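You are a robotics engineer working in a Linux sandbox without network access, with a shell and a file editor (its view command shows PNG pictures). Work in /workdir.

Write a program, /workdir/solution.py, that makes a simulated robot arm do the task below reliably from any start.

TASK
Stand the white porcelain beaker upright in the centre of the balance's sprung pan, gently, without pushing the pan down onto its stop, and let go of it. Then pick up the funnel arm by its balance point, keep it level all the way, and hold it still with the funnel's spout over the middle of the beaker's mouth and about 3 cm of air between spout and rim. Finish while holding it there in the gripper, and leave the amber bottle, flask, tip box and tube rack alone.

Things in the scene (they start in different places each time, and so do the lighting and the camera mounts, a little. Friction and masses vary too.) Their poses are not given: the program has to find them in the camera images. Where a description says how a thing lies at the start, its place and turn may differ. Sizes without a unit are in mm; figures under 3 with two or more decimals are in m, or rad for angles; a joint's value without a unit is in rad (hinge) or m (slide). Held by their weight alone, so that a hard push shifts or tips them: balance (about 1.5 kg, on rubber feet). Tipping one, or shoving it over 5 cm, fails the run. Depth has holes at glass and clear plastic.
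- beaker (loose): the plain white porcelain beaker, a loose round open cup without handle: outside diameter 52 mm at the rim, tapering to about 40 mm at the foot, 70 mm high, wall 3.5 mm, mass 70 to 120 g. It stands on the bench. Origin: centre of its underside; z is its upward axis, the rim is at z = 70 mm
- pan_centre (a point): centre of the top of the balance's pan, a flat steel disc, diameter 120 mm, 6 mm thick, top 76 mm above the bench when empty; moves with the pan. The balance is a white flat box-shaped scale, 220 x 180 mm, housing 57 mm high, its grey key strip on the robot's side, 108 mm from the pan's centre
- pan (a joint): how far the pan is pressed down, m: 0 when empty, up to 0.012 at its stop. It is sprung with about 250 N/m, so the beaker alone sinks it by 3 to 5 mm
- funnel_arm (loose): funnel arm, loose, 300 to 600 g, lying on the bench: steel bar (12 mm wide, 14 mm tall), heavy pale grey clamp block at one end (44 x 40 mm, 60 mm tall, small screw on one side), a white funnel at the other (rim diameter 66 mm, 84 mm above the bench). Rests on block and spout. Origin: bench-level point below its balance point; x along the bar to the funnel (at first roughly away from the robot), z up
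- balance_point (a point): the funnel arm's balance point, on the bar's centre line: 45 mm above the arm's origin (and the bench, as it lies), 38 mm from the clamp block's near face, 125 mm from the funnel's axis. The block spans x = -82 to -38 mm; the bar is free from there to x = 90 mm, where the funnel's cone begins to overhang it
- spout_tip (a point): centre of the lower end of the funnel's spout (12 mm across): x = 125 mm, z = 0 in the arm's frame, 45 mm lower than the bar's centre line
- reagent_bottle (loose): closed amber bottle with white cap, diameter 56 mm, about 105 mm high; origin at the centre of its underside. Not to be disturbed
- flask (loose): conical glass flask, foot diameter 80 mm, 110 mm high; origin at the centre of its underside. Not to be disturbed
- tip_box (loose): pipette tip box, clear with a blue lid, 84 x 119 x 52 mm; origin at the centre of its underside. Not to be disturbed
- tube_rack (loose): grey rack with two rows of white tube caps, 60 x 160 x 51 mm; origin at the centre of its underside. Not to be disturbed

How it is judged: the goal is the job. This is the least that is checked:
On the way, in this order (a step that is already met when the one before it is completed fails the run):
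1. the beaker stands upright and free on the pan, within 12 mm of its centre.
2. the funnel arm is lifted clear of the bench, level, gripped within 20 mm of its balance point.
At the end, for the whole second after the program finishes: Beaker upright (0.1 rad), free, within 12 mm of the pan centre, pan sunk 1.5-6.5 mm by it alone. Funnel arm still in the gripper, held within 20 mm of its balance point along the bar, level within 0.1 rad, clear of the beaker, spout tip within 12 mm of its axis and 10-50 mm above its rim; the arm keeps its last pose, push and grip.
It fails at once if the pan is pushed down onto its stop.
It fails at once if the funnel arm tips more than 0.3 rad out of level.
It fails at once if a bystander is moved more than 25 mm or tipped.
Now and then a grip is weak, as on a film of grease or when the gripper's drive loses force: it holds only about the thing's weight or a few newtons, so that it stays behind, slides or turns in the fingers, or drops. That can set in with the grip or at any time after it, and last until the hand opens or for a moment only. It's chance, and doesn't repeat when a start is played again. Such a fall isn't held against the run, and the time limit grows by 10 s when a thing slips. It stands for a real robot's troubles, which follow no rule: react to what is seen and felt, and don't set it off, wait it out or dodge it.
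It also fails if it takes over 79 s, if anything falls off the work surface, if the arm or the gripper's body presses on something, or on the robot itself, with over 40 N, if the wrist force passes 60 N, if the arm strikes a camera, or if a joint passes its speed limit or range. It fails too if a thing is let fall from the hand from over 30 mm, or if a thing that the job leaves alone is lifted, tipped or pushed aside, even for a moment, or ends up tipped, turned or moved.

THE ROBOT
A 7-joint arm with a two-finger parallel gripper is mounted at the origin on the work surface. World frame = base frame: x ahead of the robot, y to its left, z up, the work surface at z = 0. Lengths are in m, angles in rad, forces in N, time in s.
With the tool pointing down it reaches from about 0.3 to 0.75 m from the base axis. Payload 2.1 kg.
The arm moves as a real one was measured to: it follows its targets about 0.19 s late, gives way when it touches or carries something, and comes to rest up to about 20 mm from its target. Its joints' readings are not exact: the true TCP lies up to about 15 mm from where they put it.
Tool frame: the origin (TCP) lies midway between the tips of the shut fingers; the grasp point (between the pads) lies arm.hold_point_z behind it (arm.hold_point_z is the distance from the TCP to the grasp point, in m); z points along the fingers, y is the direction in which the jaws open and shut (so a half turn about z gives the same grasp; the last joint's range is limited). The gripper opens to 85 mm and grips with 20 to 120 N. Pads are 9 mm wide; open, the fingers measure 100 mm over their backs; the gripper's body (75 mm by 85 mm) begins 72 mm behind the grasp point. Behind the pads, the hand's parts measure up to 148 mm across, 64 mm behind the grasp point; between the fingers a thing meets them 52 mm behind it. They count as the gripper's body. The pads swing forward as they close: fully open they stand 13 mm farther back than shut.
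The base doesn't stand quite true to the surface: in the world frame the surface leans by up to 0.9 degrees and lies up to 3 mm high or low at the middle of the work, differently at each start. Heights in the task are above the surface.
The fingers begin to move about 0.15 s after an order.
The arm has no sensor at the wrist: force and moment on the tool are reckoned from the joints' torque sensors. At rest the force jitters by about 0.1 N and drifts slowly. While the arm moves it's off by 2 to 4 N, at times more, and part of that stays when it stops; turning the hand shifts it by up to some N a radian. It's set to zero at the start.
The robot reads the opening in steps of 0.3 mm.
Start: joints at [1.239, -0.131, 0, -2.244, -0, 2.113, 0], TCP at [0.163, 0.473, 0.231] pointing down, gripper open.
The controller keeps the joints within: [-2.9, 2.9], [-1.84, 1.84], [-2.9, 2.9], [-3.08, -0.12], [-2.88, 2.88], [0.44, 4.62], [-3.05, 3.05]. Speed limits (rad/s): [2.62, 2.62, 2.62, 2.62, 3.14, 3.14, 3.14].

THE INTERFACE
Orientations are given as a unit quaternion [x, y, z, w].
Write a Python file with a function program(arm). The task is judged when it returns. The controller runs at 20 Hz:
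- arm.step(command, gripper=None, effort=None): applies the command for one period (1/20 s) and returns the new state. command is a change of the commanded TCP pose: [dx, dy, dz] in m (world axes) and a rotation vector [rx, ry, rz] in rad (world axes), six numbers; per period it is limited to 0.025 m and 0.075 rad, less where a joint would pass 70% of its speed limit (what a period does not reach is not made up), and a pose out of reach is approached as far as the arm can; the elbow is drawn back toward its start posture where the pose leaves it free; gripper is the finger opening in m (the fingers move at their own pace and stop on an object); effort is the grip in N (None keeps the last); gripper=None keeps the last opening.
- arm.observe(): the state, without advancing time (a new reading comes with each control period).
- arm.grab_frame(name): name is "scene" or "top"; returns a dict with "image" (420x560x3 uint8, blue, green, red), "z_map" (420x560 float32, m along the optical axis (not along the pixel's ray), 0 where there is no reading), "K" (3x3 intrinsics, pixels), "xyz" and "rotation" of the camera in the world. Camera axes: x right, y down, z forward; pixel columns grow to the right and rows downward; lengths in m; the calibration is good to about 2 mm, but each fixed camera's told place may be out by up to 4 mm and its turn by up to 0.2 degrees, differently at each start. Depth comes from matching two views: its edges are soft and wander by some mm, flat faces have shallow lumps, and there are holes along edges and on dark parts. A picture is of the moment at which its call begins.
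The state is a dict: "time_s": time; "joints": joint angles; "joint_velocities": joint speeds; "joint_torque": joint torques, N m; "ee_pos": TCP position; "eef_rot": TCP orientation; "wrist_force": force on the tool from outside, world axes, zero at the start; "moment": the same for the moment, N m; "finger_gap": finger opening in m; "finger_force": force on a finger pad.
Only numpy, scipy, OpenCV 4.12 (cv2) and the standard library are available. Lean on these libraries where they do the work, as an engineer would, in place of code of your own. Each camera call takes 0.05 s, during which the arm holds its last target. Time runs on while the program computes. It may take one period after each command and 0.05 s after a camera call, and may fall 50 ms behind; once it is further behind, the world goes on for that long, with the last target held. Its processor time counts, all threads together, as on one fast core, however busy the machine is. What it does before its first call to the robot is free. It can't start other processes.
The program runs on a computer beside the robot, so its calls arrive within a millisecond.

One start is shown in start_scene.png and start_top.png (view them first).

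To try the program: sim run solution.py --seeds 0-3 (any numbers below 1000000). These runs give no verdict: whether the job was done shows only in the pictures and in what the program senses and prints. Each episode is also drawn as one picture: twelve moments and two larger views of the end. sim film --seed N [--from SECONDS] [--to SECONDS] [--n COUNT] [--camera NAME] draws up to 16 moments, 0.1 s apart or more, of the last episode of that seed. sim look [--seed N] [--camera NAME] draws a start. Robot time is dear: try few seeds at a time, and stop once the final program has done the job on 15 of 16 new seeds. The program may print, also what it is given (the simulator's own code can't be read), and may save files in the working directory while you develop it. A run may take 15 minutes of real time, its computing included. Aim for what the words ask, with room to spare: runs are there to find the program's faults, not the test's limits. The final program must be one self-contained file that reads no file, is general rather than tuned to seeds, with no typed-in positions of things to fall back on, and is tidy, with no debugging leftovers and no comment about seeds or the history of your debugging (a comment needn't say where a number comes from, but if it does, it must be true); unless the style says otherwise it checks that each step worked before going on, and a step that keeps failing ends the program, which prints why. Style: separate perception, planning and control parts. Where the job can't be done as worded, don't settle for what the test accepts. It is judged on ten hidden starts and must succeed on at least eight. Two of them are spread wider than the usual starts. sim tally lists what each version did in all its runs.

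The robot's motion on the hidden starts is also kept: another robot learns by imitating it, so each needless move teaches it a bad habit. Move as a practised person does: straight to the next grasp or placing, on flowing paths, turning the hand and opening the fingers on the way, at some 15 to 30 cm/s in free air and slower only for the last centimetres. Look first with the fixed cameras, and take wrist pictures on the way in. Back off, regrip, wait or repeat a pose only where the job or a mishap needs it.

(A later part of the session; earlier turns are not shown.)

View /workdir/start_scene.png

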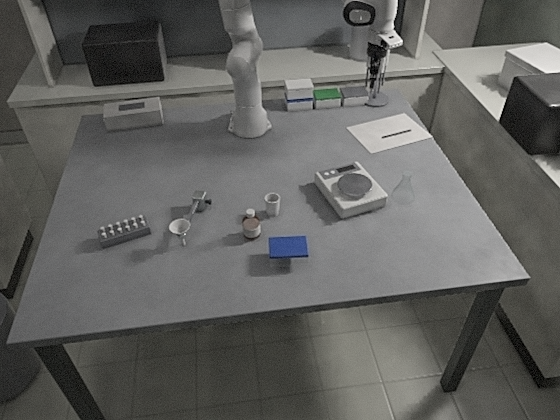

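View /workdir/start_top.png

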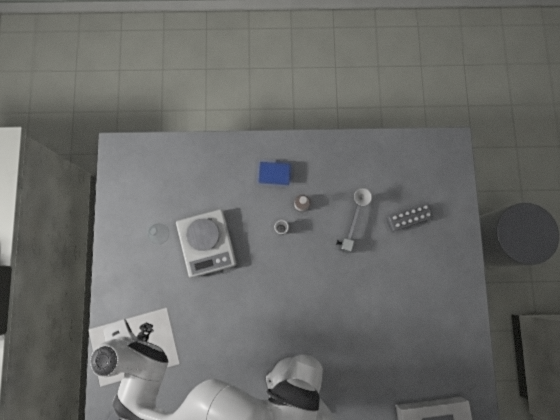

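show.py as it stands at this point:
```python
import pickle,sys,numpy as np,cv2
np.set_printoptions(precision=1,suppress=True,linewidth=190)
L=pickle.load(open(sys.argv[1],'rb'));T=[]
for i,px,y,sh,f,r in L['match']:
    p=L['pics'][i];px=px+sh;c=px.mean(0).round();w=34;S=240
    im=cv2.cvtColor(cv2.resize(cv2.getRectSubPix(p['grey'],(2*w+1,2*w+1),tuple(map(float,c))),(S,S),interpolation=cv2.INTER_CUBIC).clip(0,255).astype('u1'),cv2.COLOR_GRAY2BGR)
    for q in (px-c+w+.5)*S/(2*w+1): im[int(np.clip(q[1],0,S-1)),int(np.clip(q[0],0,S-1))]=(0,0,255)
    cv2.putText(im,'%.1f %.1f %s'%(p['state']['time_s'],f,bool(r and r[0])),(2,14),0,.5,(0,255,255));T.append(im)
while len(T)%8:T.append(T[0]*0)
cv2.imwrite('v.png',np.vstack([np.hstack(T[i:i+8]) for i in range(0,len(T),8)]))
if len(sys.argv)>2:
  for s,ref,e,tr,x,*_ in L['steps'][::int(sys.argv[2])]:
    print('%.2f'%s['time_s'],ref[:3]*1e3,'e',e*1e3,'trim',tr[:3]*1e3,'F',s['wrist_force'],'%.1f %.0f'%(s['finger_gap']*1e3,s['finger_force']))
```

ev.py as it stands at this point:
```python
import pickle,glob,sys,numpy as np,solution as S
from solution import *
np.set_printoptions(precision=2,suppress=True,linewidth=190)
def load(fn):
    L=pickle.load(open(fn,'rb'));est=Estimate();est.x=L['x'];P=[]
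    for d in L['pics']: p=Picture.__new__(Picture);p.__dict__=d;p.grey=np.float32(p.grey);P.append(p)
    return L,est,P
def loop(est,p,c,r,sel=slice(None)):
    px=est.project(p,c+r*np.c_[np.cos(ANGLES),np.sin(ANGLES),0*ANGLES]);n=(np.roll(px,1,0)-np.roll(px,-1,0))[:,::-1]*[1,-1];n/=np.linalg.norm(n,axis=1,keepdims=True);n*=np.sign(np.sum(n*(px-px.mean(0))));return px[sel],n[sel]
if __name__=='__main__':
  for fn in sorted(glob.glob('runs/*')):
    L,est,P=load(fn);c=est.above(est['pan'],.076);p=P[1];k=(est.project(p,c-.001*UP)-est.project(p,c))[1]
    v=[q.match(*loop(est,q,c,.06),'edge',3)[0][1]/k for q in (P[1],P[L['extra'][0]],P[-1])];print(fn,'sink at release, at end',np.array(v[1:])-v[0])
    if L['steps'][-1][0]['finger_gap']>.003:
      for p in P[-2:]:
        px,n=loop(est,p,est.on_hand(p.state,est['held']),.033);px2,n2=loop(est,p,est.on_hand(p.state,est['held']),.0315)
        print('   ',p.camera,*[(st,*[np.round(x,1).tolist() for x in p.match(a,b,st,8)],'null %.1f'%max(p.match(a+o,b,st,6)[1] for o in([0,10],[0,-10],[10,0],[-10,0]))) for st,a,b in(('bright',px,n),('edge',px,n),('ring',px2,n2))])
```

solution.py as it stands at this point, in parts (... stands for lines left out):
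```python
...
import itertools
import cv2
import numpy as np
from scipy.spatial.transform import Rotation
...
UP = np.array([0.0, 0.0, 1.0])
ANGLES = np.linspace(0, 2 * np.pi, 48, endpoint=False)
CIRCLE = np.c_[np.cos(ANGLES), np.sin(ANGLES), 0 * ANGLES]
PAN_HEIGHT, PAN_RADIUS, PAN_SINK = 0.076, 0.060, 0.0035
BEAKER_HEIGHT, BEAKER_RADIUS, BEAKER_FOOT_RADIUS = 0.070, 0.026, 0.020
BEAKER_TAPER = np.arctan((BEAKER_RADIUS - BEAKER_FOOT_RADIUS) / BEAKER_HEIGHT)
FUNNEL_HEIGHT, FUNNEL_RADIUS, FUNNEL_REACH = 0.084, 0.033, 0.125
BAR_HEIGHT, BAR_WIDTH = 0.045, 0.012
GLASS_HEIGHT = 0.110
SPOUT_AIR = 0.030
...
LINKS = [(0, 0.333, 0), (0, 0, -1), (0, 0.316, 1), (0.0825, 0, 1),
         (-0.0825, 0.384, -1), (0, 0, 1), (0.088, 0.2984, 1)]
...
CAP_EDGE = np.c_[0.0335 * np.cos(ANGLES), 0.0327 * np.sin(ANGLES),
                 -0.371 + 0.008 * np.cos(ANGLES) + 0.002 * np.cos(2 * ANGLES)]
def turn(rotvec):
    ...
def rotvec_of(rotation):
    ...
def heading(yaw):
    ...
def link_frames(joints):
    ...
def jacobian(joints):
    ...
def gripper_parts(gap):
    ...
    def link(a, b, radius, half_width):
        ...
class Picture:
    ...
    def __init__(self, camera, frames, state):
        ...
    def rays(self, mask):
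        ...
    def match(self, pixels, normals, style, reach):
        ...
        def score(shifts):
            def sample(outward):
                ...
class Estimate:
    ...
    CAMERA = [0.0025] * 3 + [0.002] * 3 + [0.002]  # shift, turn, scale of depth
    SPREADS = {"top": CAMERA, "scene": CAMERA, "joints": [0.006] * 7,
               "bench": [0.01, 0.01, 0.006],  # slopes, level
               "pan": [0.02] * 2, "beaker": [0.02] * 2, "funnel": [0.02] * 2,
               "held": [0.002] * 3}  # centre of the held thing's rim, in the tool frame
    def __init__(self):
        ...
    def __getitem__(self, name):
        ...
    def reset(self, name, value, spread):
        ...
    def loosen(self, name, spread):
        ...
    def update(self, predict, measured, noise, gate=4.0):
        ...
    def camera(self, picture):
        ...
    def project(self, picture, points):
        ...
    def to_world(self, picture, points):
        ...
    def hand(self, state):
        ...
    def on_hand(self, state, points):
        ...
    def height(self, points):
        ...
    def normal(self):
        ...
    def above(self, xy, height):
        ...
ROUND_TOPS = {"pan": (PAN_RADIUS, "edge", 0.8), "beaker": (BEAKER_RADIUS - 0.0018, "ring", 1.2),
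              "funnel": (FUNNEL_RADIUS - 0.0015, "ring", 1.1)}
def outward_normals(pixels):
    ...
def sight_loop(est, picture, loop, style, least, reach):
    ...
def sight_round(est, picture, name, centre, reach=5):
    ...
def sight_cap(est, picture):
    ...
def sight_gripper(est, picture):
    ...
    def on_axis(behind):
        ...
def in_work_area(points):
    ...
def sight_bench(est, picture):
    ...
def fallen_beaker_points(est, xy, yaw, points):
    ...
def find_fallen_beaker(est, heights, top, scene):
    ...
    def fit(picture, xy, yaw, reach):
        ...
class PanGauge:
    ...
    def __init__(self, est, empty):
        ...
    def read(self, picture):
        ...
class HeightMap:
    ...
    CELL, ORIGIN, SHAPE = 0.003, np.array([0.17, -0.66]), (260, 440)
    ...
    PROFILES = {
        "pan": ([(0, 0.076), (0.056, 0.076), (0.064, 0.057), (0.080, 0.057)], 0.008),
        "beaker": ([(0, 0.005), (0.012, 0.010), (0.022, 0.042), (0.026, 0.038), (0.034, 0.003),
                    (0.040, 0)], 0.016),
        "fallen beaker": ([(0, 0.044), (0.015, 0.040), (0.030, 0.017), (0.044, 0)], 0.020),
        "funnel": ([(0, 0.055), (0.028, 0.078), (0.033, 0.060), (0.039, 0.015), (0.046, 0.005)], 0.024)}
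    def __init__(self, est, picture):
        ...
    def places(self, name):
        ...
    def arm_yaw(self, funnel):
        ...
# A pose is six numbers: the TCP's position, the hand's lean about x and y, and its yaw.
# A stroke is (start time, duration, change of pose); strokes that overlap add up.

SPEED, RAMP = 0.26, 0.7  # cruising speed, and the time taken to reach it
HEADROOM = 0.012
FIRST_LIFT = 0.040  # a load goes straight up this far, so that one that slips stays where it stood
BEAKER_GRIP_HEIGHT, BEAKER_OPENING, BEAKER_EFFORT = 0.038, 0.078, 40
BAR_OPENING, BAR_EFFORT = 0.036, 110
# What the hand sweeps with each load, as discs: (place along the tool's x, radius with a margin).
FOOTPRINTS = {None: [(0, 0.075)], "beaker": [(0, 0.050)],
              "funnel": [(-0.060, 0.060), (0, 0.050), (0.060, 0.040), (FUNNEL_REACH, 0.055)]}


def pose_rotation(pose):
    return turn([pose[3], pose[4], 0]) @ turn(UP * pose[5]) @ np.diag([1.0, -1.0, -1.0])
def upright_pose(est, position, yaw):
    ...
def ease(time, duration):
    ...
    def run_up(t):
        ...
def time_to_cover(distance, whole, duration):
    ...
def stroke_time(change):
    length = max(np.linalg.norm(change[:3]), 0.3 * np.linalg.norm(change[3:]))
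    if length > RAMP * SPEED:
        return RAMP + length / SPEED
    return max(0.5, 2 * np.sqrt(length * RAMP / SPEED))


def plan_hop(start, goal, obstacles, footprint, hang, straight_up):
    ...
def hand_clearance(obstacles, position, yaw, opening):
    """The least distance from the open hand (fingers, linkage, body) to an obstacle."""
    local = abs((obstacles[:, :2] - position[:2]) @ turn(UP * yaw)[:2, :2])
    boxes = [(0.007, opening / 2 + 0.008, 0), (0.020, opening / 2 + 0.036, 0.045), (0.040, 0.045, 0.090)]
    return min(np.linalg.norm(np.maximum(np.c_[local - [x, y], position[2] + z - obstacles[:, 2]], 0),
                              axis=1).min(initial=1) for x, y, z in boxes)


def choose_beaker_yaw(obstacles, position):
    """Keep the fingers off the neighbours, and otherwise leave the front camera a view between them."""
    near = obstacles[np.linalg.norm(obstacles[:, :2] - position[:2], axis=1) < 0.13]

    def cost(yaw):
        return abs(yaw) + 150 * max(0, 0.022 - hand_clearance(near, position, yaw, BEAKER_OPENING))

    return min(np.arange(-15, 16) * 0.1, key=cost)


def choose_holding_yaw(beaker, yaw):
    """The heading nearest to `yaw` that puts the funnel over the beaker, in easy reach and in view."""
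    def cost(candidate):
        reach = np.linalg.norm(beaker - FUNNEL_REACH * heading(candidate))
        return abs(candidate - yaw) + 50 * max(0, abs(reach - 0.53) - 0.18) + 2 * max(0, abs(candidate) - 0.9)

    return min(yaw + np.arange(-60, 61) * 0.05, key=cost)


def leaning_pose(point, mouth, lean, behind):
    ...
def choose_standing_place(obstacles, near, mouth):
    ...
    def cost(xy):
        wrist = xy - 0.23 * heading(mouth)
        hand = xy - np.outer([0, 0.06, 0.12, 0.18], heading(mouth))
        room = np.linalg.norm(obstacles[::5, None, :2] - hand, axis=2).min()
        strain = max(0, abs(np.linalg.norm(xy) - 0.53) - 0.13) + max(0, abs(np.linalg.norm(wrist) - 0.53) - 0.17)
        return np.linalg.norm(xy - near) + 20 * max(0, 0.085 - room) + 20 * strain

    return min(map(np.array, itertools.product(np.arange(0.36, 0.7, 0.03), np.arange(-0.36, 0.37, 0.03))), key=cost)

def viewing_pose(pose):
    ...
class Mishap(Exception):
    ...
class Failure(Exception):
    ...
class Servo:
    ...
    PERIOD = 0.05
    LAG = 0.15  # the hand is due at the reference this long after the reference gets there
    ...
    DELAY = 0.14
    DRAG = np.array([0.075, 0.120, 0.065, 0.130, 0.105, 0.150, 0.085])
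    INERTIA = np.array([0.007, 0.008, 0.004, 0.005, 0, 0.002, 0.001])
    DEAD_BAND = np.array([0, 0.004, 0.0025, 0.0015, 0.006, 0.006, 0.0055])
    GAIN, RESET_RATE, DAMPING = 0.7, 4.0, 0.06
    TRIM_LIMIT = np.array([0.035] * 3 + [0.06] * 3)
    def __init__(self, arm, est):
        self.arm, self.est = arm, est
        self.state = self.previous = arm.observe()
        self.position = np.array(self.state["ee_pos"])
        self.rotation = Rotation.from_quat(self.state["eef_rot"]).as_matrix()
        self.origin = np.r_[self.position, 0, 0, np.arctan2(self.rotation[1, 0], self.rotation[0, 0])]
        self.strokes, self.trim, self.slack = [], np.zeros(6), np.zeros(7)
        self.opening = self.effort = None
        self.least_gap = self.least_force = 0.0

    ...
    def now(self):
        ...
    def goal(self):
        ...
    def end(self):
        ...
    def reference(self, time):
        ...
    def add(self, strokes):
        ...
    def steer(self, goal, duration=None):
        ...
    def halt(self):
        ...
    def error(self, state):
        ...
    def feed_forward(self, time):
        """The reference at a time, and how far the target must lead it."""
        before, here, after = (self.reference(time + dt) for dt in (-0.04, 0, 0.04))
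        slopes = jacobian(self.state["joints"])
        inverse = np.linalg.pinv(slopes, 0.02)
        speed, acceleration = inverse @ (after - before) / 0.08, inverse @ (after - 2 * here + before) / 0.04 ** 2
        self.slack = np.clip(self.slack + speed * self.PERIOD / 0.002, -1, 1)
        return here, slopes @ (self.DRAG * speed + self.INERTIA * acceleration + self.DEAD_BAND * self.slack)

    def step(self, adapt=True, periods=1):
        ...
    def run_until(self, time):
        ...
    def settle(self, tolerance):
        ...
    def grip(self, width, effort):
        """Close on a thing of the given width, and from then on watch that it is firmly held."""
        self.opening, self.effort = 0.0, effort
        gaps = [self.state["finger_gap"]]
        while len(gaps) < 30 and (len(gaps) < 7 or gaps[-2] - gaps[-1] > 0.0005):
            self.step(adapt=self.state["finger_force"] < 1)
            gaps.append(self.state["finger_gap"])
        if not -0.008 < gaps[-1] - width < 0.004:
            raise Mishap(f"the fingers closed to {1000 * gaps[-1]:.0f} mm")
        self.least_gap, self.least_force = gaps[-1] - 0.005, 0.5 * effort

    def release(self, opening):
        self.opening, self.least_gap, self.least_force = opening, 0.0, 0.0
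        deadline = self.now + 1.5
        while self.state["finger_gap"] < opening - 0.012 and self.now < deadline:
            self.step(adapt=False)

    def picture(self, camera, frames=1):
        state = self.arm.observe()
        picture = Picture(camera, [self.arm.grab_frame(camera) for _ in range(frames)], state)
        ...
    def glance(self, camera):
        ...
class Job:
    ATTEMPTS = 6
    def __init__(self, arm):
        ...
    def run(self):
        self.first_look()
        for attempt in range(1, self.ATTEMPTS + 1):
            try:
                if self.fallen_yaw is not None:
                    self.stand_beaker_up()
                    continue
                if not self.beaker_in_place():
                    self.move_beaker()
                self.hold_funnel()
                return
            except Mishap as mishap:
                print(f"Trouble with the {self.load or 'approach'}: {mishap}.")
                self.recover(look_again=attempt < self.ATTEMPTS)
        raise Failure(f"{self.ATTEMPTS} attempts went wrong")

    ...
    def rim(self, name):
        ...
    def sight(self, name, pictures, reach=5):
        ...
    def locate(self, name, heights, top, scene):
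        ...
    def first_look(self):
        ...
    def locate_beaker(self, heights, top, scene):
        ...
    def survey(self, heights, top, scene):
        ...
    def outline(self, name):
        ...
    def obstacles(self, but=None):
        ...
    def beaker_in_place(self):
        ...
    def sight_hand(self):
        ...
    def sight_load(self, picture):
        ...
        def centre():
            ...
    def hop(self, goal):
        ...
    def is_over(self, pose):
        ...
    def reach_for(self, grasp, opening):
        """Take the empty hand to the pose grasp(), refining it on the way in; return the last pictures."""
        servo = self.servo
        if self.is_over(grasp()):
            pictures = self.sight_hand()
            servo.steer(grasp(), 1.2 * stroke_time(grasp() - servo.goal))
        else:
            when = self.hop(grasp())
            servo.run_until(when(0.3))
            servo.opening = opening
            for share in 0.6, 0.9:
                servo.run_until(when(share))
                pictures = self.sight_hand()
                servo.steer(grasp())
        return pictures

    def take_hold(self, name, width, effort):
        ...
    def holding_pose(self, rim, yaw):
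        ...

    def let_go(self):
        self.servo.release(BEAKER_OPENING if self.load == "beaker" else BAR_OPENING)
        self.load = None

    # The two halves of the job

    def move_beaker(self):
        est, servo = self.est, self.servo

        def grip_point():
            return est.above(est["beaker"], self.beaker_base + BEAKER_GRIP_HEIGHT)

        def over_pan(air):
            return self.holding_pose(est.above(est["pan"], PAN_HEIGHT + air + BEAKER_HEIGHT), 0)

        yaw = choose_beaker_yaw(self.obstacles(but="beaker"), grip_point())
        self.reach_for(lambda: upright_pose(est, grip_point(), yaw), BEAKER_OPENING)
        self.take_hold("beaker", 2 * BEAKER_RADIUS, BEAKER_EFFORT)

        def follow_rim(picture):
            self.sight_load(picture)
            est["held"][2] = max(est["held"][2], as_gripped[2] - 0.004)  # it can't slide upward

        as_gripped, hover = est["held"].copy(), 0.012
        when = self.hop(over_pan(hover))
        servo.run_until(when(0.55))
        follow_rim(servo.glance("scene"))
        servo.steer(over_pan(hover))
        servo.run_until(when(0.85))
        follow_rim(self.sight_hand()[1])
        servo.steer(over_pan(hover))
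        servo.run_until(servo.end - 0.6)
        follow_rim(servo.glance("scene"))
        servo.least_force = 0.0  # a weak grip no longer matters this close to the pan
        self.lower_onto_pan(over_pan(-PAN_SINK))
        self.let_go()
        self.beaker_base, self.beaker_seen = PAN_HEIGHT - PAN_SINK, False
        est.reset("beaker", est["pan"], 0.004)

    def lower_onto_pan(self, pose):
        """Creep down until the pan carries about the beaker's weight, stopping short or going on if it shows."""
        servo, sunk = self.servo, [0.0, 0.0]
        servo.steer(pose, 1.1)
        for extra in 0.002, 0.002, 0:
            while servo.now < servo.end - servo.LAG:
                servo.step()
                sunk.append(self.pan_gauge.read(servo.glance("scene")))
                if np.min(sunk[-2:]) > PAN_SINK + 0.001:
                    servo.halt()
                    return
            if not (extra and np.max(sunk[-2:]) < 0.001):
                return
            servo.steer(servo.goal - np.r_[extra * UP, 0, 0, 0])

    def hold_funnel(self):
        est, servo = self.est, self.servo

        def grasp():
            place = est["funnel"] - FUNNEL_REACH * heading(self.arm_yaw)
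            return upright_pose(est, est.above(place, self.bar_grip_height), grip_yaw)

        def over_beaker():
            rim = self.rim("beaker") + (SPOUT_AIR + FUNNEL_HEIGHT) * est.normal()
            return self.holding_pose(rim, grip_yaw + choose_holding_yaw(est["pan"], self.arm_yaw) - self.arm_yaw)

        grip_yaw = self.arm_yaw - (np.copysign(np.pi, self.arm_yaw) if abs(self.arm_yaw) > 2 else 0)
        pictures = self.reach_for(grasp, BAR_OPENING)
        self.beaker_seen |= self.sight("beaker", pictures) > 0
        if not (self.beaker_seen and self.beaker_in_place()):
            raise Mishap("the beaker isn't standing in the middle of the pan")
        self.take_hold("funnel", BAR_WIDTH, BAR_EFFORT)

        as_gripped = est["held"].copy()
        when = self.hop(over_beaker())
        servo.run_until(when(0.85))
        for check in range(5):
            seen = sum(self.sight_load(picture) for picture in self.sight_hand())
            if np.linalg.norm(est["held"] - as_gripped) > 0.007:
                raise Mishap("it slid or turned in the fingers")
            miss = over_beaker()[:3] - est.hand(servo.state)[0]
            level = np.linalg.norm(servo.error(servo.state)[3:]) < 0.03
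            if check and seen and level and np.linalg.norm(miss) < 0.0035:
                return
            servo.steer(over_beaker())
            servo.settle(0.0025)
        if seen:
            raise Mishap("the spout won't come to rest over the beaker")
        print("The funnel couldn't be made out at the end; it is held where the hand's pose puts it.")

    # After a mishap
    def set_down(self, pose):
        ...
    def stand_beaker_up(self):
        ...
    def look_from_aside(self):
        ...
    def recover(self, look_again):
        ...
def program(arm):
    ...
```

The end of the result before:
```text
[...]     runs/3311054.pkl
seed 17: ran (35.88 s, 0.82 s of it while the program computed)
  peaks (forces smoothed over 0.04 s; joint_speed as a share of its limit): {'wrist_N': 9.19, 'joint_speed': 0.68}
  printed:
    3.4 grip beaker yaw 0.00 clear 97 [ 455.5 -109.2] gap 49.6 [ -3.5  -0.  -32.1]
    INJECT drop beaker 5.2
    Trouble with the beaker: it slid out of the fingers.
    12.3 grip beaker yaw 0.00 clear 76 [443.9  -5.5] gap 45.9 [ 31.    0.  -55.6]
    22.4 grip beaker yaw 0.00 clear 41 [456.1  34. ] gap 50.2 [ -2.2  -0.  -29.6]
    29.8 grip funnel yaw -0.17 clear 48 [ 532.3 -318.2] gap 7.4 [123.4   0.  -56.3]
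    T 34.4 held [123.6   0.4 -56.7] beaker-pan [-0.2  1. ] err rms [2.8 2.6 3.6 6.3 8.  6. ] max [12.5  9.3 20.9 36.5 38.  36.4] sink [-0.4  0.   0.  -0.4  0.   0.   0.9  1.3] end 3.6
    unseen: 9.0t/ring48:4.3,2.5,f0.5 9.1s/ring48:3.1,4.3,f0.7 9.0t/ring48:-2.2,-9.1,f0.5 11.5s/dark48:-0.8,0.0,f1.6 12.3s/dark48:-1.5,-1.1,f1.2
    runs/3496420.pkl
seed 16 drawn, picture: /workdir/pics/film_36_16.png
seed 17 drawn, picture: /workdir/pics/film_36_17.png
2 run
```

```bash
cd /workdir; sim film --seed 17 --from 11.5 --to 19 --n 12; sim film --seed 16 --from 30.5 --to 35.5 --n 12; python3 show.py runs/3311054.pkl 2 | awk '$1>30.8 && $1<33.6' | sed 's/ trim.*F/ F/'; cat > ev6.py <<'E'
from ev import *
L,est,P=load('runs/3311054.pkl')
Q=[p for p in P if p.camera=='scene' and p.state['time_s']>31][:1]+[P[1],P[-1]]
cv2.imwrite('v.png',np.hstack([cv2.resize(q.grey[120:260,160:280],None,fx=5,fy=5,interpolation=cv2.INTER_CUBIC) for q in Q]).clip(0,255).astype('u1'))
H=HeightMap(est,P[0]);g=np.array([510.7,-185.4])/1e3;o=H.obstacles;o=o[est.height(o)>.1];o=o[np.linalg.norm(o[:,:2]-g,axis=1)<.14]
print((o-np.r_[g,0]).min(0)*1e3,(o-np.r_[g,0]).max(0)*1e3)
E
python3 ev6.py; ls -t pics | head -3
```

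View /workdir/v.png

View /workdir/pics/film_36_17.png

```text
picture: /workdir/pics/part_2_17.png
picture: /workdir/pics/part_3_16.png
30.86 [545.2 -91.3 168.9] e [-0.1 -1.7 -1.1 -3.7  3.8 -0.5] F [-2.9  0.4  0.2] 36.0 0
30.96 [ 536.3 -115.6  167.6] e [-0.3 -2.8 -0.6 -3.4  4.4 -1.7] F [-3.   1.6  0.7] 36.0 0
31.06 [ 528.  -138.2  163.6] e [-0.2 -1.2 -0.  -2.1  5.4 -1.8] F [-3.6  1.2  1.4] 36.0 0
31.16 [ 521.1 -157.1  156.1] e [ 2.1  1.  -0.5 -0.4  5.6 -0.8] F [-5.3  0.5  0.9] 36.0 0
31.26 [ 516.  -171.1  144.7] e [ 4.   1.8 -1.   2.6  5.  -1. ] F [-3.6  1.4  0.4] 36.0 0
31.46 [ 511.1 -184.3  112.7] e [ 1.8  2.3 -0.6 13.   5.9 -3.4] F [-2.5  1.5  0.5] 36.0 0
31.56 [ 510.7 -185.4   94.6] e [ 1.4  2.1 -0.2 10.2  3.4 -1.7] F [-4.3  2.   0.5] 36.0 0
31.66 [ 510.7 -185.4   76.8] e [ 1.4  1.4 -0.   6.9  2.1 -1.5] F [-3.8  1.9  1.1] 36.0 0
31.76 [ 510.7 -185.4   60.6] e [ 0.8  0.4 -0.2  6.4  1.2 -2.5] F [-5.1  1.1  0.5] 36.0 0
31.86 [ 510.7 -185.4   47.3] e [ 0.8 -0.7 -0.3  4.5 -0.9 -1.7] F [-3.3  1.8  0.6] 36.0 0
31.96 [ 510.7 -185.4   37.9] e [ 1.3 -1.  -0.2  1.8 -2.9 -1.3] F [-3.8  0.2 -0.2] 36.0 0
32.06 [ 510.7 -185.4   32.1] e [ 2.  -0.2 -0.3  0.7 -3.9 -1. ] F [-3.7  1.6  0.3] 36.0 0
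32.16 [ 510.7 -185.4   29.6] e [ 2.5  0.1 -0.5 -0.8 -4.4  0.2] F [-5.3  1.2  0.2] 36.0 0
32.26 [ 510.7 -185.4   29.2] e [ 2.3 -0.7 -0.7 -2.7 -3.9 -0.2] F [-4.5  1.4  0.8] 36.0 0
32.36 [ 510.7 -185.4   29.2] e [ 1.7 -1.5 -0.6 -4.  -2.4 -1. ] F [-4.6  1.8  0.8] 22.5 0
32.46 [ 510.7 -185.4   29.2] e [ 1.1 -1.6 -0.9 -4.7 -0.5 -0.8] F [-4.2  0.5 -0.8] 8.6 79
32.56 [ 510.7 -185.4   29.2] e [ 0.7 -1.4 -1.  -5.5  0.5 -0.2] F [-5.6  1.8  2.9] 7.7 110
32.66 [ 510.7 -185.4   29.2] e [ 0.6 -1.4 -1.  -6.5  0.9  0.4] F [-5.2  1.2  3.2] 7.7 110
32.76 [ 510.7 -185.4   29.2] e [ 0.5 -1.3 -1.  -7.3  1.5  1.1] F [-5.   1.1  1.9] 7.7 110
32.86 [ 510.7 -185.4   30.5] e [ 0.2 -1.2  0.1 -7.3  1.8  0.3] F [-4.4  0.6 -2.5] 7.7 109
32.96 [ 510.7 -185.4   34.8] e [-0.4 -0.1  3.7 -2.9  2.  -6. ] F [-4.6  1.  -4.4] 7.7 109
33.06 [ 510.7 -185.4   43.3] e [-1.8  1.4  7.9  0.4  1.6 -8. ] F [-3.6 -0.5 -5. ] 7.7 109
33.16 [ 510.7 -185.4   56.4] e [-2.4  1.7  8.9 -2.4 -3.9 -4.9] F [-5.   1.7 -6.1] 7.7 109
33.26 [ 510.7 -185.4   73.6] e [-3.6  1.6  5.3 -3.9 -5.4 -5.1] F [-3.   1.6 -5.3] 7.7 109
33.36 [ 510.7 -185.4   93.9] e [-4.6  1.3 -0.4 -2.7 -0.4 -5.5] F [-2.4  1.1 -4.1] 7.7 109
33.46 [ 510.8 -184.3  115.4] e [-3.1  0.3 -4.1 -3.1  2.  -4.3] F [-4.5  0.3 -3.2] 7.7 109
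33.56 [ 511.  -179.8  136.9] e [ 0.3 -0.  -4.  -4.4  0.1 -3.6] F [-4.5  1.5 -1. ] 7.7 109
[-25.39  62.4  103.27] [ 16.3  89.4 113.2]
part_3_16.png
part_2_17.png
film_36_17.png
```

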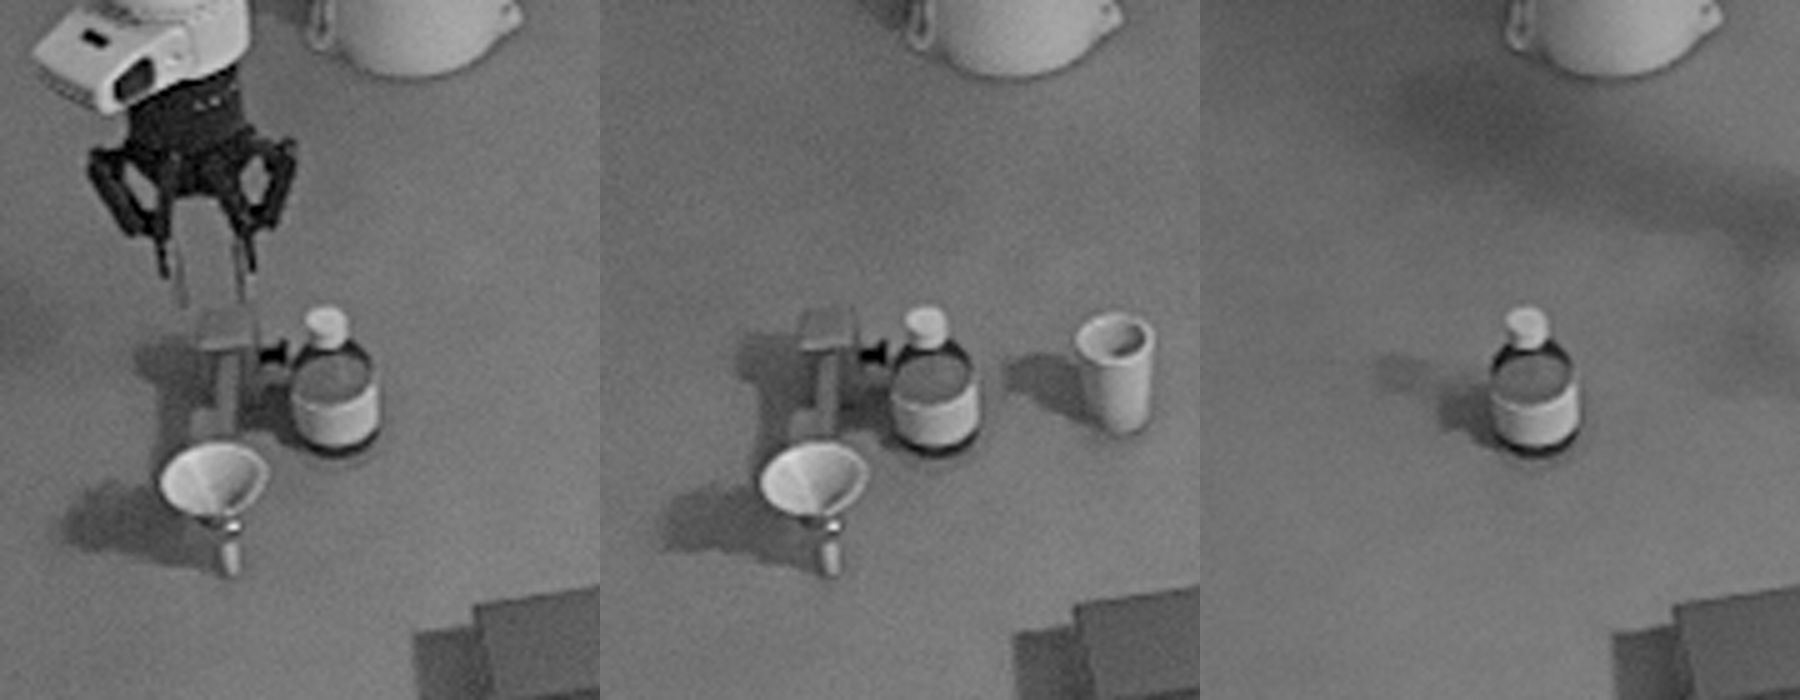

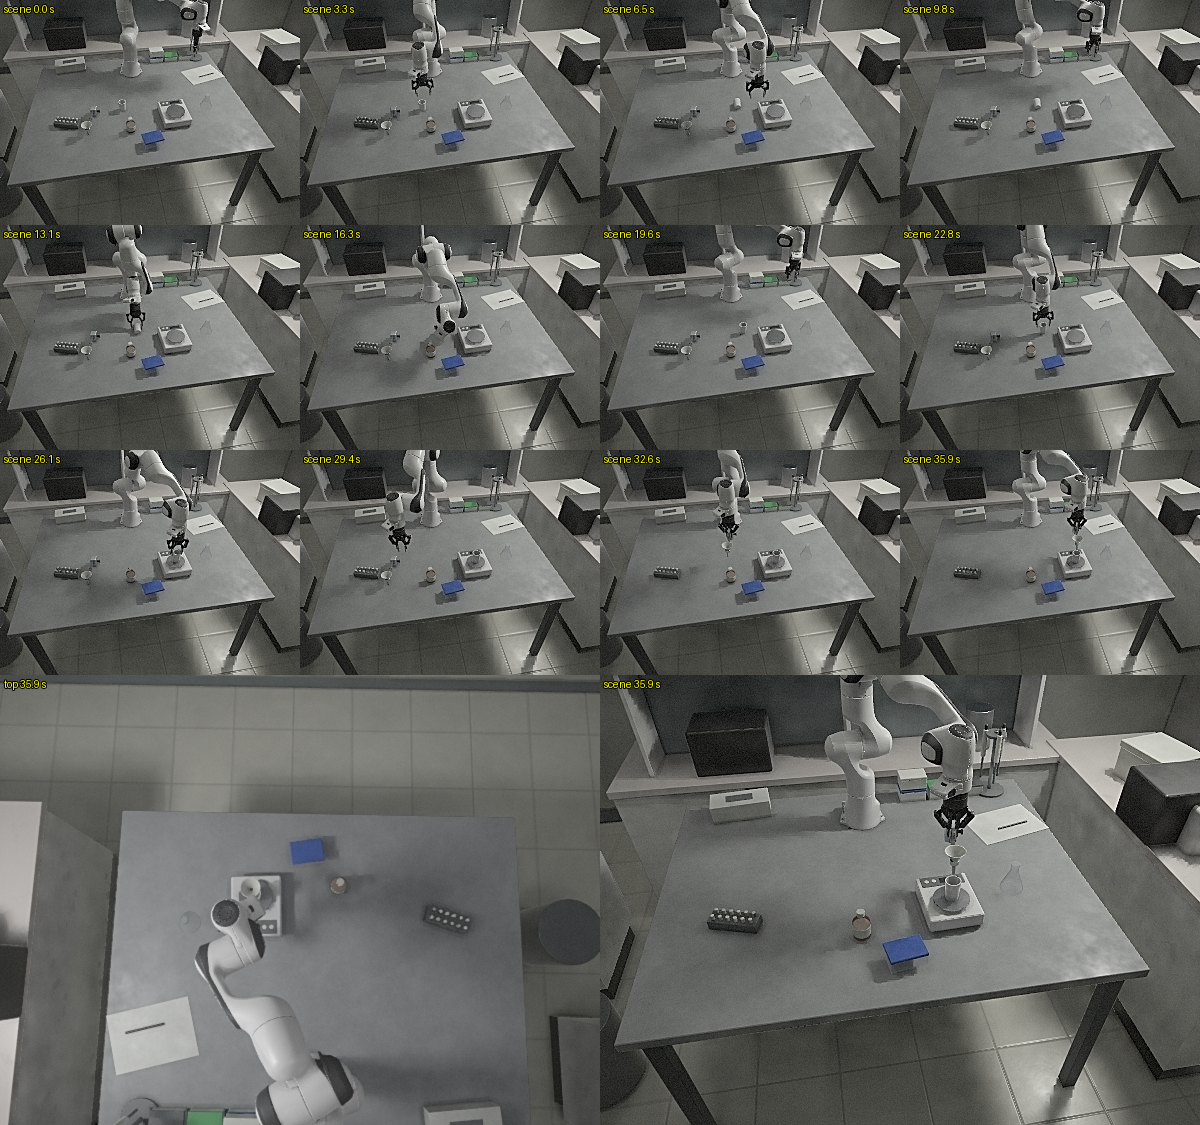

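```bash
cd /workdir; python3 - <<'E'
s=open('solution.py').read()
def rep(a,b):
    global s
    assert a in s,a
    s=s.replace(a,b)
rep("length = max(np.linalg.norm(change[:3]), 0.3 * np.linalg.norm(change[3:]))","length = max(np.linalg.norm(change[:3]), 0.5 * np.linalg.norm(change[3:5]), 0.3 * abs(change[5]))")
rep("BAR_OPENING, BAR_EFFORT = 0.036, 110\n","BAR_OPENING, BAR_TIGHT_OPENING, BAR_EFFORT = 0.036, 0.028, 110\n")
rep('''def choose_holding_yaw''','''def choose_bar_opening(obstacles, grasp):
    """Open less where a neighbour stands close to the bar."""
    roomy = hand_clearance(obstacles, grasp[:3], grasp[5], BAR_OPENING) > 0.012
    return BAR_OPENING if roomy else BAR_TIGHT_OPENING


def choose_holding_yaw''')
rep('pictures = self.reach_for(grasp, BAR_OPENING)','pictures = self.reach_for(grasp, choose_bar_opening(self.obstacles(but="funnel"), grasp()))')
rep('''        self.opening = self.effort = None
''','''        self.opening = self.opening_before_grip = self.effort = None
''')
rep("        self.opening, self.effort = 0.0, effort\n","        self.opening_before_grip, self.opening, self.effort = self.opening, 0.0, effort\n")
rep('''    def release(self, opening):
        self.opening, self.least_gap, self.least_force = opening, 0.0, 0.0
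        deadline = self.now + 1.5
        while self.state["finger_gap"] < opening - 0.012 and self.now < deadline:''','''    def release(self):
        self.opening, self.least_gap, self.least_force = self.opening_before_grip, 0.0, 0.0
        deadline = self.now + 1.5
        while self.state["finger_gap"] < self.opening - 0.008 and self.now < deadline:''')
rep('self.servo.release(BEAKER_OPENING if self.load == "beaker" else BAR_OPENING)','self.servo.release()')
rep('''        if self.is_over(grasp()):
            pictures''','''        if self.is_over(grasp()):
            servo.opening = opening
            pictures''')
rep('as_gripped) > 0.007','as_gripped) > 0.006')
rep('''            if check and seen and level and np.linalg.norm(miss) < 0.0035:
                return
''','''            if check and seen and level and np.linalg.norm(miss) < 0.0035:
                return miss
''')
rep('''        if seen:
            raise Mishap("the spout won't come to rest over the beaker")
        print("The funnel couldn't be made out at the end; it is held where the hand's pose puts it.")
''','''        raise Mishap("the spout won't come to rest over the beaker" if seen else "its rim isn't to be seen")
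''')
rep('''                self.hold_funnel()
                return
''','''                miss = 1000 * self.hold_funnel()
                off_centre = 1000 * np.linalg.norm(self.est["beaker"] - self.est["pan"])
                print(f"Done. By the cameras the beaker is {off_centre:.1f} mm from the pan's centre, the spout "
                      f"{np.hypot(*miss[:2]):.1f} mm off its axis and {1000 * SPOUT_AIR - miss[2]:.0f} mm up.")
                return
''')
rep('''    def move_beaker(self):
''','''    def move_beaker(self):
        """Pick the beaker up and stand it in the middle of the pan."""
''')
rep('''    def hold_funnel(self):
''','''    def hold_funnel(self):
        """Pick the funnel arm up and hold its spout over the beaker; return the error that is left."""
''')
rep('''            return self.holding_pose(rim, grip_yaw + choose_holding_yaw(est["pan"], self.arm_yaw) - self.arm_yaw)
''','''            return self.holding_pose(rim, grip_yaw + swing)
''')
rep('''        pictures = self.reach_for(grasp, choose''','''        swing = choose_holding_yaw(est["pan"], self.arm_yaw) - self.arm_yaw
        pictures = self.reach_for(grasp, choose''')
rep('''        speed, acceleration = inverse @ (after - before) / 0.08, inverse @ (after - 2 * here + before) / 0.04 ** 2
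''','''        speed = inverse @ (after - before) / 0.08
        acceleration = inverse @ (after - 2 * here + before) / 0.04 ** 2
''')
rep('''        strain = max(0, abs(np.linalg.norm(xy) - 0.53) - 0.13) + max(0, abs(np.linalg.norm(wrist) - 0.53) - 0.17)
        return np.linalg.norm(xy - near) + 20 * max(0, 0.085 - room) + 20 * strain

    return min(map(np.array, itertools.product(np.arange(0.36, 0.7, 0.03), np.arange(-0.36, 0.37, 0.03))), key=cost)
''','''        return np.linalg.norm(xy - near) + 20 * (max(0, 0.085 - room) + strain(xy, 0.13) + strain(wrist, 0.17))

    spots = itertools.product(np.arange(0.36, 0.7, 0.03), np.arange(-0.36, 0.37, 0.03))
    return min(map(np.array, spots), key=cost)
''')
rep('''        reach = np.linalg.norm(beaker - FUNNEL_REACH * heading(candidate))
        return abs(candidate - yaw) + 50 * max(0, abs(reach - 0.53) - 0.18) + 2 * max(0, abs(candidate) - 0.9)
''','''        hand = beaker - FUNNEL_REACH * heading(candidate)
        return abs(candidate - yaw) + 50 * strain(hand, 0.18) + 2 * max(0, abs(candidate) - 0.9)
''')
rep('''def choose_beaker_yaw''','''def strain(xy, band):
    """How far a place lies outside a band about the middle of the arm's reach."""
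    return max(0, abs(np.linalg.norm(xy) - 0.53) - band)


def choose_beaker_yaw''')
rep('''"""Creep down until the pan carries about the beaker's weight, stopping short or going on if it shows."""''','''"""Creep down to a pose; stop short if the pan is seen to sink too far, go on if it hasn't sunk."""''')
open('solution.py','w').write(s)
E
awk 'length>112{print FILENAME": "FNR": "length}' solution.py; wc -l solution.py; sed -n '/^# -* task/,$p' solution.py; sim run solution.py --seeds 100-103
```

```text
solution.py: 721: 113
1029 solution.py
# ------------------------------------------------------------------------ task

class Job:
    ATTEMPTS = 6

    def __init__(self, arm):
        self.est = Estimate()
        self.servo = Servo(arm, self.est)
        self.hold_point = arm.hold_point_z
        self.bar_grip_height = BAR_HEIGHT - self.hold_point
        self.bystanders = self.pan_gauge = self.arm_yaw = None
        self.beaker_base = 0.0  # height of what the beaker stands on
        self.fallen_yaw = None  # where its mouth points, if it lies on its side
        self.beaker_seen = False  # whether it has been seen since it was last set down
        self.load = self.pick_pose = None  # the thing being gripped, and where it was taken from

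    def run(self):
        self.first_look()
        for attempt in range(1, self.ATTEMPTS + 1):
            try:
                if self.fallen_yaw is not None:
                    self.stand_beaker_up()
                    continue
                if not self.beaker_in_place():
                    self.move_beaker()
                miss = 1000 * self.hold_funnel()
                off_centre = 1000 * np.linalg.norm(self.est["beaker"] - self.est["pan"])
                print(f"Done. By the cameras the beaker is {off_centre:.1f} mm from the pan's centre, the spout "
                      f"{np.hypot(*miss[:2]):.1f} mm off its axis and {1000 * SPOUT_AIR - miss[2]:.0f} mm up.")
                return
            except Mishap as mishap:
                print(f"Trouble with the {self.load or 'approach'}: {mishap}.")
                self.recover(look_again=attempt < self.ATTEMPTS)
        raise Failure(f"{self.ATTEMPTS} attempts went wrong")

    # What is where

    def rim(self, name):
        """The centre of a thing's round top, as it stands."""
        heights = {"pan": PAN_HEIGHT, "funnel": FUNNEL_HEIGHT, "beaker": self.beaker_base + BEAKER_HEIGHT}
        return self.est.above(self.est[name], heights[name])

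    def sight(self, name, pictures, reach=5):
        """In how many of the pictures a standing thing is found."""
        return sum(sight_round(self.est, p, name, lambda: self.rim(name), reach) for p in pictures)

    def locate(self, name, heights, top, scene):
        for place in heights.places(name):
            self.est.reset(name, place, 0.008)
            if self.sight(name, [top, scene]):
                return True
        return False

    def first_look(self):
        top, scene = self.servo.picture("top", 2), self.servo.picture("scene")
        sight_bench(self.est, top)
        sight_bench(self.est, scene)
        heights = HeightMap(self.est, top)
        if not self.locate("pan", heights, top, scene):
            raise Failure("the balance's pan isn't to be seen")
        self.survey(heights, top, scene)
        self.pan_gauge = PanGauge(self.est, scene)
        sight_cap(self.est, top)

    def locate_beaker(self, heights, top, scene):
        """Look for it standing on the bench, standing on the pan, and lying on the bench."""
        est = self.est
        self.beaker_base, self.fallen_yaw = 0.0, None
        if self.locate("beaker", heights, top, scene):
            return True
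        self.beaker_base = PAN_HEIGHT - PAN_SINK
        est.reset("beaker", est["pan"], 0.02)
        if self.sight("beaker", [top, scene], 12) == 2:
            return True
        fallen = find_fallen_beaker(est, heights, top, scene)
        if fallen:
            est.reset("beaker", fallen[0], 0.002)
            self.beaker_base, self.fallen_yaw = 0.0, fallen[1]
        return bool(fallen)

    def survey(self, heights, top, scene):
        """Find the two loose things, and take all else for bystanders."""
        est = self.est
        self.beaker_seen = self.locate_beaker(heights, top, scene)
        if not self.beaker_seen:
            raise Failure("the beaker is neither on the bench nor upright on the pan")
        if not self.locate("funnel", heights, top, scene):
            raise Failure("the funnel isn't to be seen upright on the bench")
        self.arm_yaw = heights.arm_yaw(est["funnel"])
        if self.arm_yaw is None:
            raise Failure("the funnel arm's bar and block aren't to be seen")
        loose = np.vstack([self.outline("beaker"), self.outline("funnel")])[::4, :2]
        apart = np.linalg.norm(heights.obstacles[:, None, :2] - loose, axis=2).min(axis=1)
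        self.bystanders = heights.obstacles[apart > 0.022]

    def outline(self, name):
        """Points along the top of a loose thing."""
        if name == "beaker":
            return np.vstack([self.rim(name) + radius * CIRCLE for radius in (0.005, BEAKER_RADIUS)])
        along = np.r_[heading(self.arm_yaw), 0]
        bar = self.rim(name) - np.outer(np.linspace(0, 0.2, 48), along) - 0.030 * UP
        block = self.rim(name) - 0.185 * along - 0.024 * UP + 0.025 * CIRCLE
        return np.vstack([self.rim(name) + FUNNEL_RADIUS * CIRCLE, bar, block])

    def obstacles(self, but=None):
        return np.vstack([self.bystanders] + [self.outline(n) for n in ("beaker", "funnel") if n != but])

    def beaker_in_place(self):
        return self.beaker_base > 0 and np.linalg.norm(self.est["beaker"] - self.est["pan"]) < 0.007

    def sight_hand(self):
        """One picture from each camera, to learn where the hand really is."""
        top = self.servo.glance("top")
        sight_cap(self.est, top)
        scene = self.servo.glance("scene")
        sight_cap(self.est, scene)
        sight_gripper(self.est, scene)
        return top, scene

    def sight_load(self, picture):
        """Find the rim of the held thing, looking farther in case it has slid in the fingers."""
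        def centre():
            return self.est.on_hand(picture.state, self.est["held"])

        if sight_round(self.est, picture, self.load, centre, 3):
            return True
        if picture.camera == "top":
            return False
        self.est.loosen("held", [0, 0, 0.008])
        return sight_round(self.est, picture, self.load, centre, (3, 8))

    # Moves

    def hop(self, goal):
        """Set off for a goal; return a function giving the time at which a share of the way is done."""
        est, start = self.est, self.servo.goal
        hang = {None: 0, "beaker": BEAKER_GRIP_HEIGHT, "funnel": self.bar_grip_height}[self.load]
        straight_up = self.pick_pose[2] + FIRST_LIFT if self.load else start[2]
        obstacles = np.vstack([self.obstacles(but=self.load), est.above(goal, 0)])
        strokes = plan_hop(start, goal, obstacles, FOOTPRINTS[self.load], hang, straight_up)
        self.servo.add(strokes)
        begin, duration = self.servo.now + strokes[1][0], strokes[1][1]
        return lambda share: begin + share * duration

    def is_over(self, pose):
        """Whether the hand can go straight down to a pose."""
        offset = pose - self.servo.goal
        return np.linalg.norm(offset[:2]) < 0.008 and np.linalg.norm(offset[3:]) < 0.15

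    def reach_for(self, grasp, opening):
        """Take the empty hand to the pose grasp(), refining it on the way in; return the last pictures."""
        servo = self.servo
        if self.is_over(grasp()):
            servo.opening = opening
            pictures = self.sight_hand()
            servo.steer(grasp(), 1.2 * stroke_time(grasp() - servo.goal))
        else:
            when = self.hop(grasp())
            servo.run_until(when(0.3))
            servo.opening = opening
            for share in 0.6, 0.9:
                servo.run_until(when(share))
                pictures = self.sight_hand()
                servo.steer(grasp())
        return pictures

    def take_hold(self, name, width, effort):
        """Grip a thing, and note where its rim lies in the hand."""
        self.servo.settle(0.0025)
        self.load, self.pick_pose = name, self.servo.goal
        self.servo.grip(width, effort)
        position, rotation = self.est.hand(self.servo.state)
        self.est.reset("held", (self.rim(name) - position) @ rotation * [1, 0, 1], [0.0015, 0.001, 0.002])

    def holding_pose(self, rim, yaw):
        """The pose that puts the held thing's rim at a point."""
        pose = upright_pose(self.est, rim, yaw)
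        pose[:3] -= pose_rotation(pose) @ self.est["held"]
        return pose

    def let_go(self):
        self.servo.release()
        self.load = None

    # The two halves of the job

    def move_beaker(self):
        """Pick the beaker up and stand it in the middle of the pan."""
        est, servo = self.est, self.servo

        def grip_point():
            return est.above(est["beaker"], self.beaker_base + BEAKER_GRIP_HEIGHT)

        def over_pan(air):
            return self.holding_pose(est.above(est["pan"], PAN_HEIGHT + air + BEAKER_HEIGHT), 0)

        yaw = choose_beaker_yaw(self.obstacles(but="beaker"), grip_point())
        self.reach_for(lambda: upright_pose(est, grip_point(), yaw), BEAKER_OPENING)
        self.take_hold("beaker", 2 * BEAKER_RADIUS, BEAKER_EFFORT)

        def follow_rim(picture):
            self.sight_load(picture)
            est["held"][2] = max(est["held"][2], as_gripped[2] - 0.004)  # it can't slide upward

        as_gripped, hover = est["held"].copy(), 0.012
        when = self.hop(over_pan(hover))
        servo.run_until(when(0.55))
        follow_rim(servo.glance("scene"))
        servo.steer(over_pan(hover))
        servo.run_until(when(0.85))
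        follow_rim(self.sight_hand()[1])
        servo.steer(over_pan(hover))
        servo.run_until(servo.end - 0.6)
        follow_rim(servo.glance("scene"))
        servo.least_force = 0.0  # a weak grip no longer matters this close to the pan
        self.lower_onto_pan(over_pan(-PAN_SINK))
        self.let_go()
        self.beaker_base, self.beaker_seen = PAN_HEIGHT - PAN_SINK, False
        est.reset("beaker", est["pan"], 0.004)

    def lower_onto_pan(self, pose):
        """Creep down to a pose; stop short if the pan is seen to sink too far, go on if it hasn't sunk."""
        servo, sunk = self.servo, [0.0, 0.0]
        servo.steer(pose, 1.1)
        for extra in 0.002, 0.002, 0:
            while servo.now < servo.end - servo.LAG:
                servo.step()
                sunk.append(self.pan_gauge.read(servo.glance("scene")))
                if np.min(sunk[-2:]) > PAN_SINK + 0.001:
                    servo.halt()
                    return
            if not (extra and np.max(sunk[-2:]) < 0.001):
                return
            servo.steer(servo.goal - np.r_[extra * UP, 0, 0, 0])

    def hold_funnel(self):
        """Pick the funnel arm up and hold its spout over the beaker; return the error that is left."""
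        est, servo = self.est, self.servo

        def grasp():
            place = est["funnel"] - FUNNEL_REACH * heading(self.arm_yaw)
            return upright_pose(est, est.above(place, self.bar_grip_height), grip_yaw)

        def over_beaker():
            rim = self.rim("beaker") + (SPOUT_AIR + FUNNEL_HEIGHT) * est.normal()
            return self.holding_pose(rim, grip_yaw + swing)

        grip_yaw = self.arm_yaw - (np.copysign(np.pi, self.arm_yaw) if abs(self.arm_yaw) > 2 else 0)
        swing = choose_holding_yaw(est["pan"], self.arm_yaw) - self.arm_yaw
        pictures = self.reach_for(grasp, choose_bar_opening(self.obstacles(but="funnel"), grasp()))
        self.beaker_seen |= self.sight("beaker", pictures) > 0
        if not (self.beaker_seen and self.beaker_in_place()):
            raise Mishap("the beaker isn't standing in the middle of the pan")
        self.take_hold("funnel", BAR_WIDTH, BAR_EFFORT)

        as_gripped = est["held"].copy()
        when = self.hop(over_beaker())
        servo.run_until(when(0.85))
        for check in range(5):
            seen = sum(self.sight_load(picture) for picture in self.sight_hand())
            if np.linalg.norm(est["held"] - as_gripped) > 0.006:
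                raise Mishap("it slid or turned in the fingers")
            miss = over_beaker()[:3] - est.hand(servo.state)[0]
            level = np.linalg.norm(servo.error(servo.state)[3:]) < 0.03
            if check and seen and level and np.linalg.norm(miss) < 0.0035:
                return miss
            servo.steer(over_beaker())
            servo.settle(0.0025)
        raise Mishap("the spout won't come to rest over the beaker" if seen else "its rim isn't to be seen")

    # After a mishap

    def set_down(self, pose):
        """Take the thing in the fingers to a pose on the bench, feeling for the bench."""
        servo = self.servo
        servo.least_force = 0.0
        try:
            if not self.is_over(pose):
                self.hop(pose + np.r_[0.025 * UP, 0, 0, 0])
                servo.run_until(servo.end - 0.6)
            servo.steer(pose, 1.4 * stroke_time(pose - servo.goal))
            carrying = servo.state["wrist_force"][2]
            while servo.now < servo.end - servo.LAG and servo.state["wrist_force"][2] < carrying + 10:
                servo.step()
        except Mishap:
            print("It fell before it could be set down.")
        servo.halt()

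    def stand_beaker_up(self):
        """Grip the fallen beaker leaning one way, and set it on its foot leaning the other."""
        est, mouth, lean, grip_height = self.est, self.fallen_yaw, 0.6, 0.042
        point = fallen_beaker_points(est, est["beaker"], mouth, grip_height * UP)
        grasp = leaning_pose(point, mouth, lean, self.hold_point)
        others = self.obstacles(but="beaker")
        if hand_clearance(others, point, mouth, 0.064) < 0.003:
            raise Failure("the fallen beaker lies too close to something to be gripped")
        spot = est.above(choose_standing_place(others, est["beaker"], mouth), grip_height)
        self.reach_for(lambda: grasp, 0.064)
        self.take_hold("beaker", 0.049, 2 * BEAKER_EFFORT)
        self.set_down(leaning_pose(spot, mouth, lean + BEAKER_TAPER - np.pi / 2, self.hold_point))
        self.let_go()
        est.reset("beaker", spot[:2], 0.005)
        self.look_from_aside()

    def look_from_aside(self):
        servo = self.servo
        self.hop(viewing_pose(servo.goal))
        servo.run_until(servo.end)
        top, scene = servo.picture("top", 2), servo.picture("scene")
        self.survey(HeightMap(self.est, top), top, scene)

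    def recover(self, look_again):
        """Empty the hand, and find the things again: from here if they have stayed put, else from aside."""
        est, servo, name = self.est, self.servo, self.load
        servo.halt()
        if 0 < servo.least_gap < servo.state["finger_gap"]:
            self.set_down(self.pick_pose)
        left_in_place = name and np.linalg.norm((est.hand(servo.state)[0] - self.pick_pose[:3])[:2]) < 0.015
        if name:
            self.let_go()
        servo.run_until(servo.end)
        if not look_again:
            return
        if left_in_place and self.fallen_yaw is None:
            stood = est[name].copy()
            est.loosen(name, 0.003)
            if self.sight(name, [servo.glance("scene")]) and np.linalg.norm(est[name] - stood) < 0.006:
                return
        self.look_from_aside()


def program(arm):
    try:
        Job(arm).run()
    except Failure as failure:
        print(f"Stopped: {failure}.")
seed 100: ran (17.56 s, 0.16 s of it while the program computed)
  peaks (forces smoothed over 0.04 s; joint_speed as a share of its limit): {'wrist_N': 7.22, 'joint_speed': 0.33}
  printed:
    Done. By the cameras the beaker is 3.3 mm from the pan's centre, the spout 0.8 mm off its axis and 29 mm up.
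seed 101: ran (16.07 s, 0.17 s of it while the program computed)
  peaks (forces smoothed over 0.04 s; joint_speed as a share of its limit): {'wrist_N': 7.57, 'joint_speed': 0.29}
  printed:
    Done. By the cameras the beaker is 2.9 mm from the pan's centre, the spout 0.8 mm off its axis and 30 mm up.
seed 102: ran (14.5 s, 0.15 s of it while the program computed)
  peaks (forces smoothed over 0.04 s; joint_speed as a share of its limit): {'wrist_N': 6.99, 'joint_speed': 0.36}
  printed:
    Done. By the cameras the beaker is 3.4 mm from the pan's centre, the spout 1.9 mm off its axis and 30 mm up.
seed 103: ran (21.67 s, 0.17 s of it while the program computed)
  peaks (forces smoothed over 0.04 s; joint_speed as a share of its limit): {'wrist_N': 8.36, 'joint_speed': 0.35}
  printed:
    Trouble with the beaker: the grip went weak.
    Done. By the cameras the beaker is 0.4 mm from the pan's centre, the spout 2.1 mm off its axis and 30 mm up.
seed 100 drawn, picture: /workdir/pics/film_40_100.png
seed 101 drawn, picture: /workdir/pics/film_40_101.png
seed 102 drawn, picture: /workdir/pics/film_40_102.png
seed 103 drawn, picture: /workdir/pics/film_40_103.png
4 run
```

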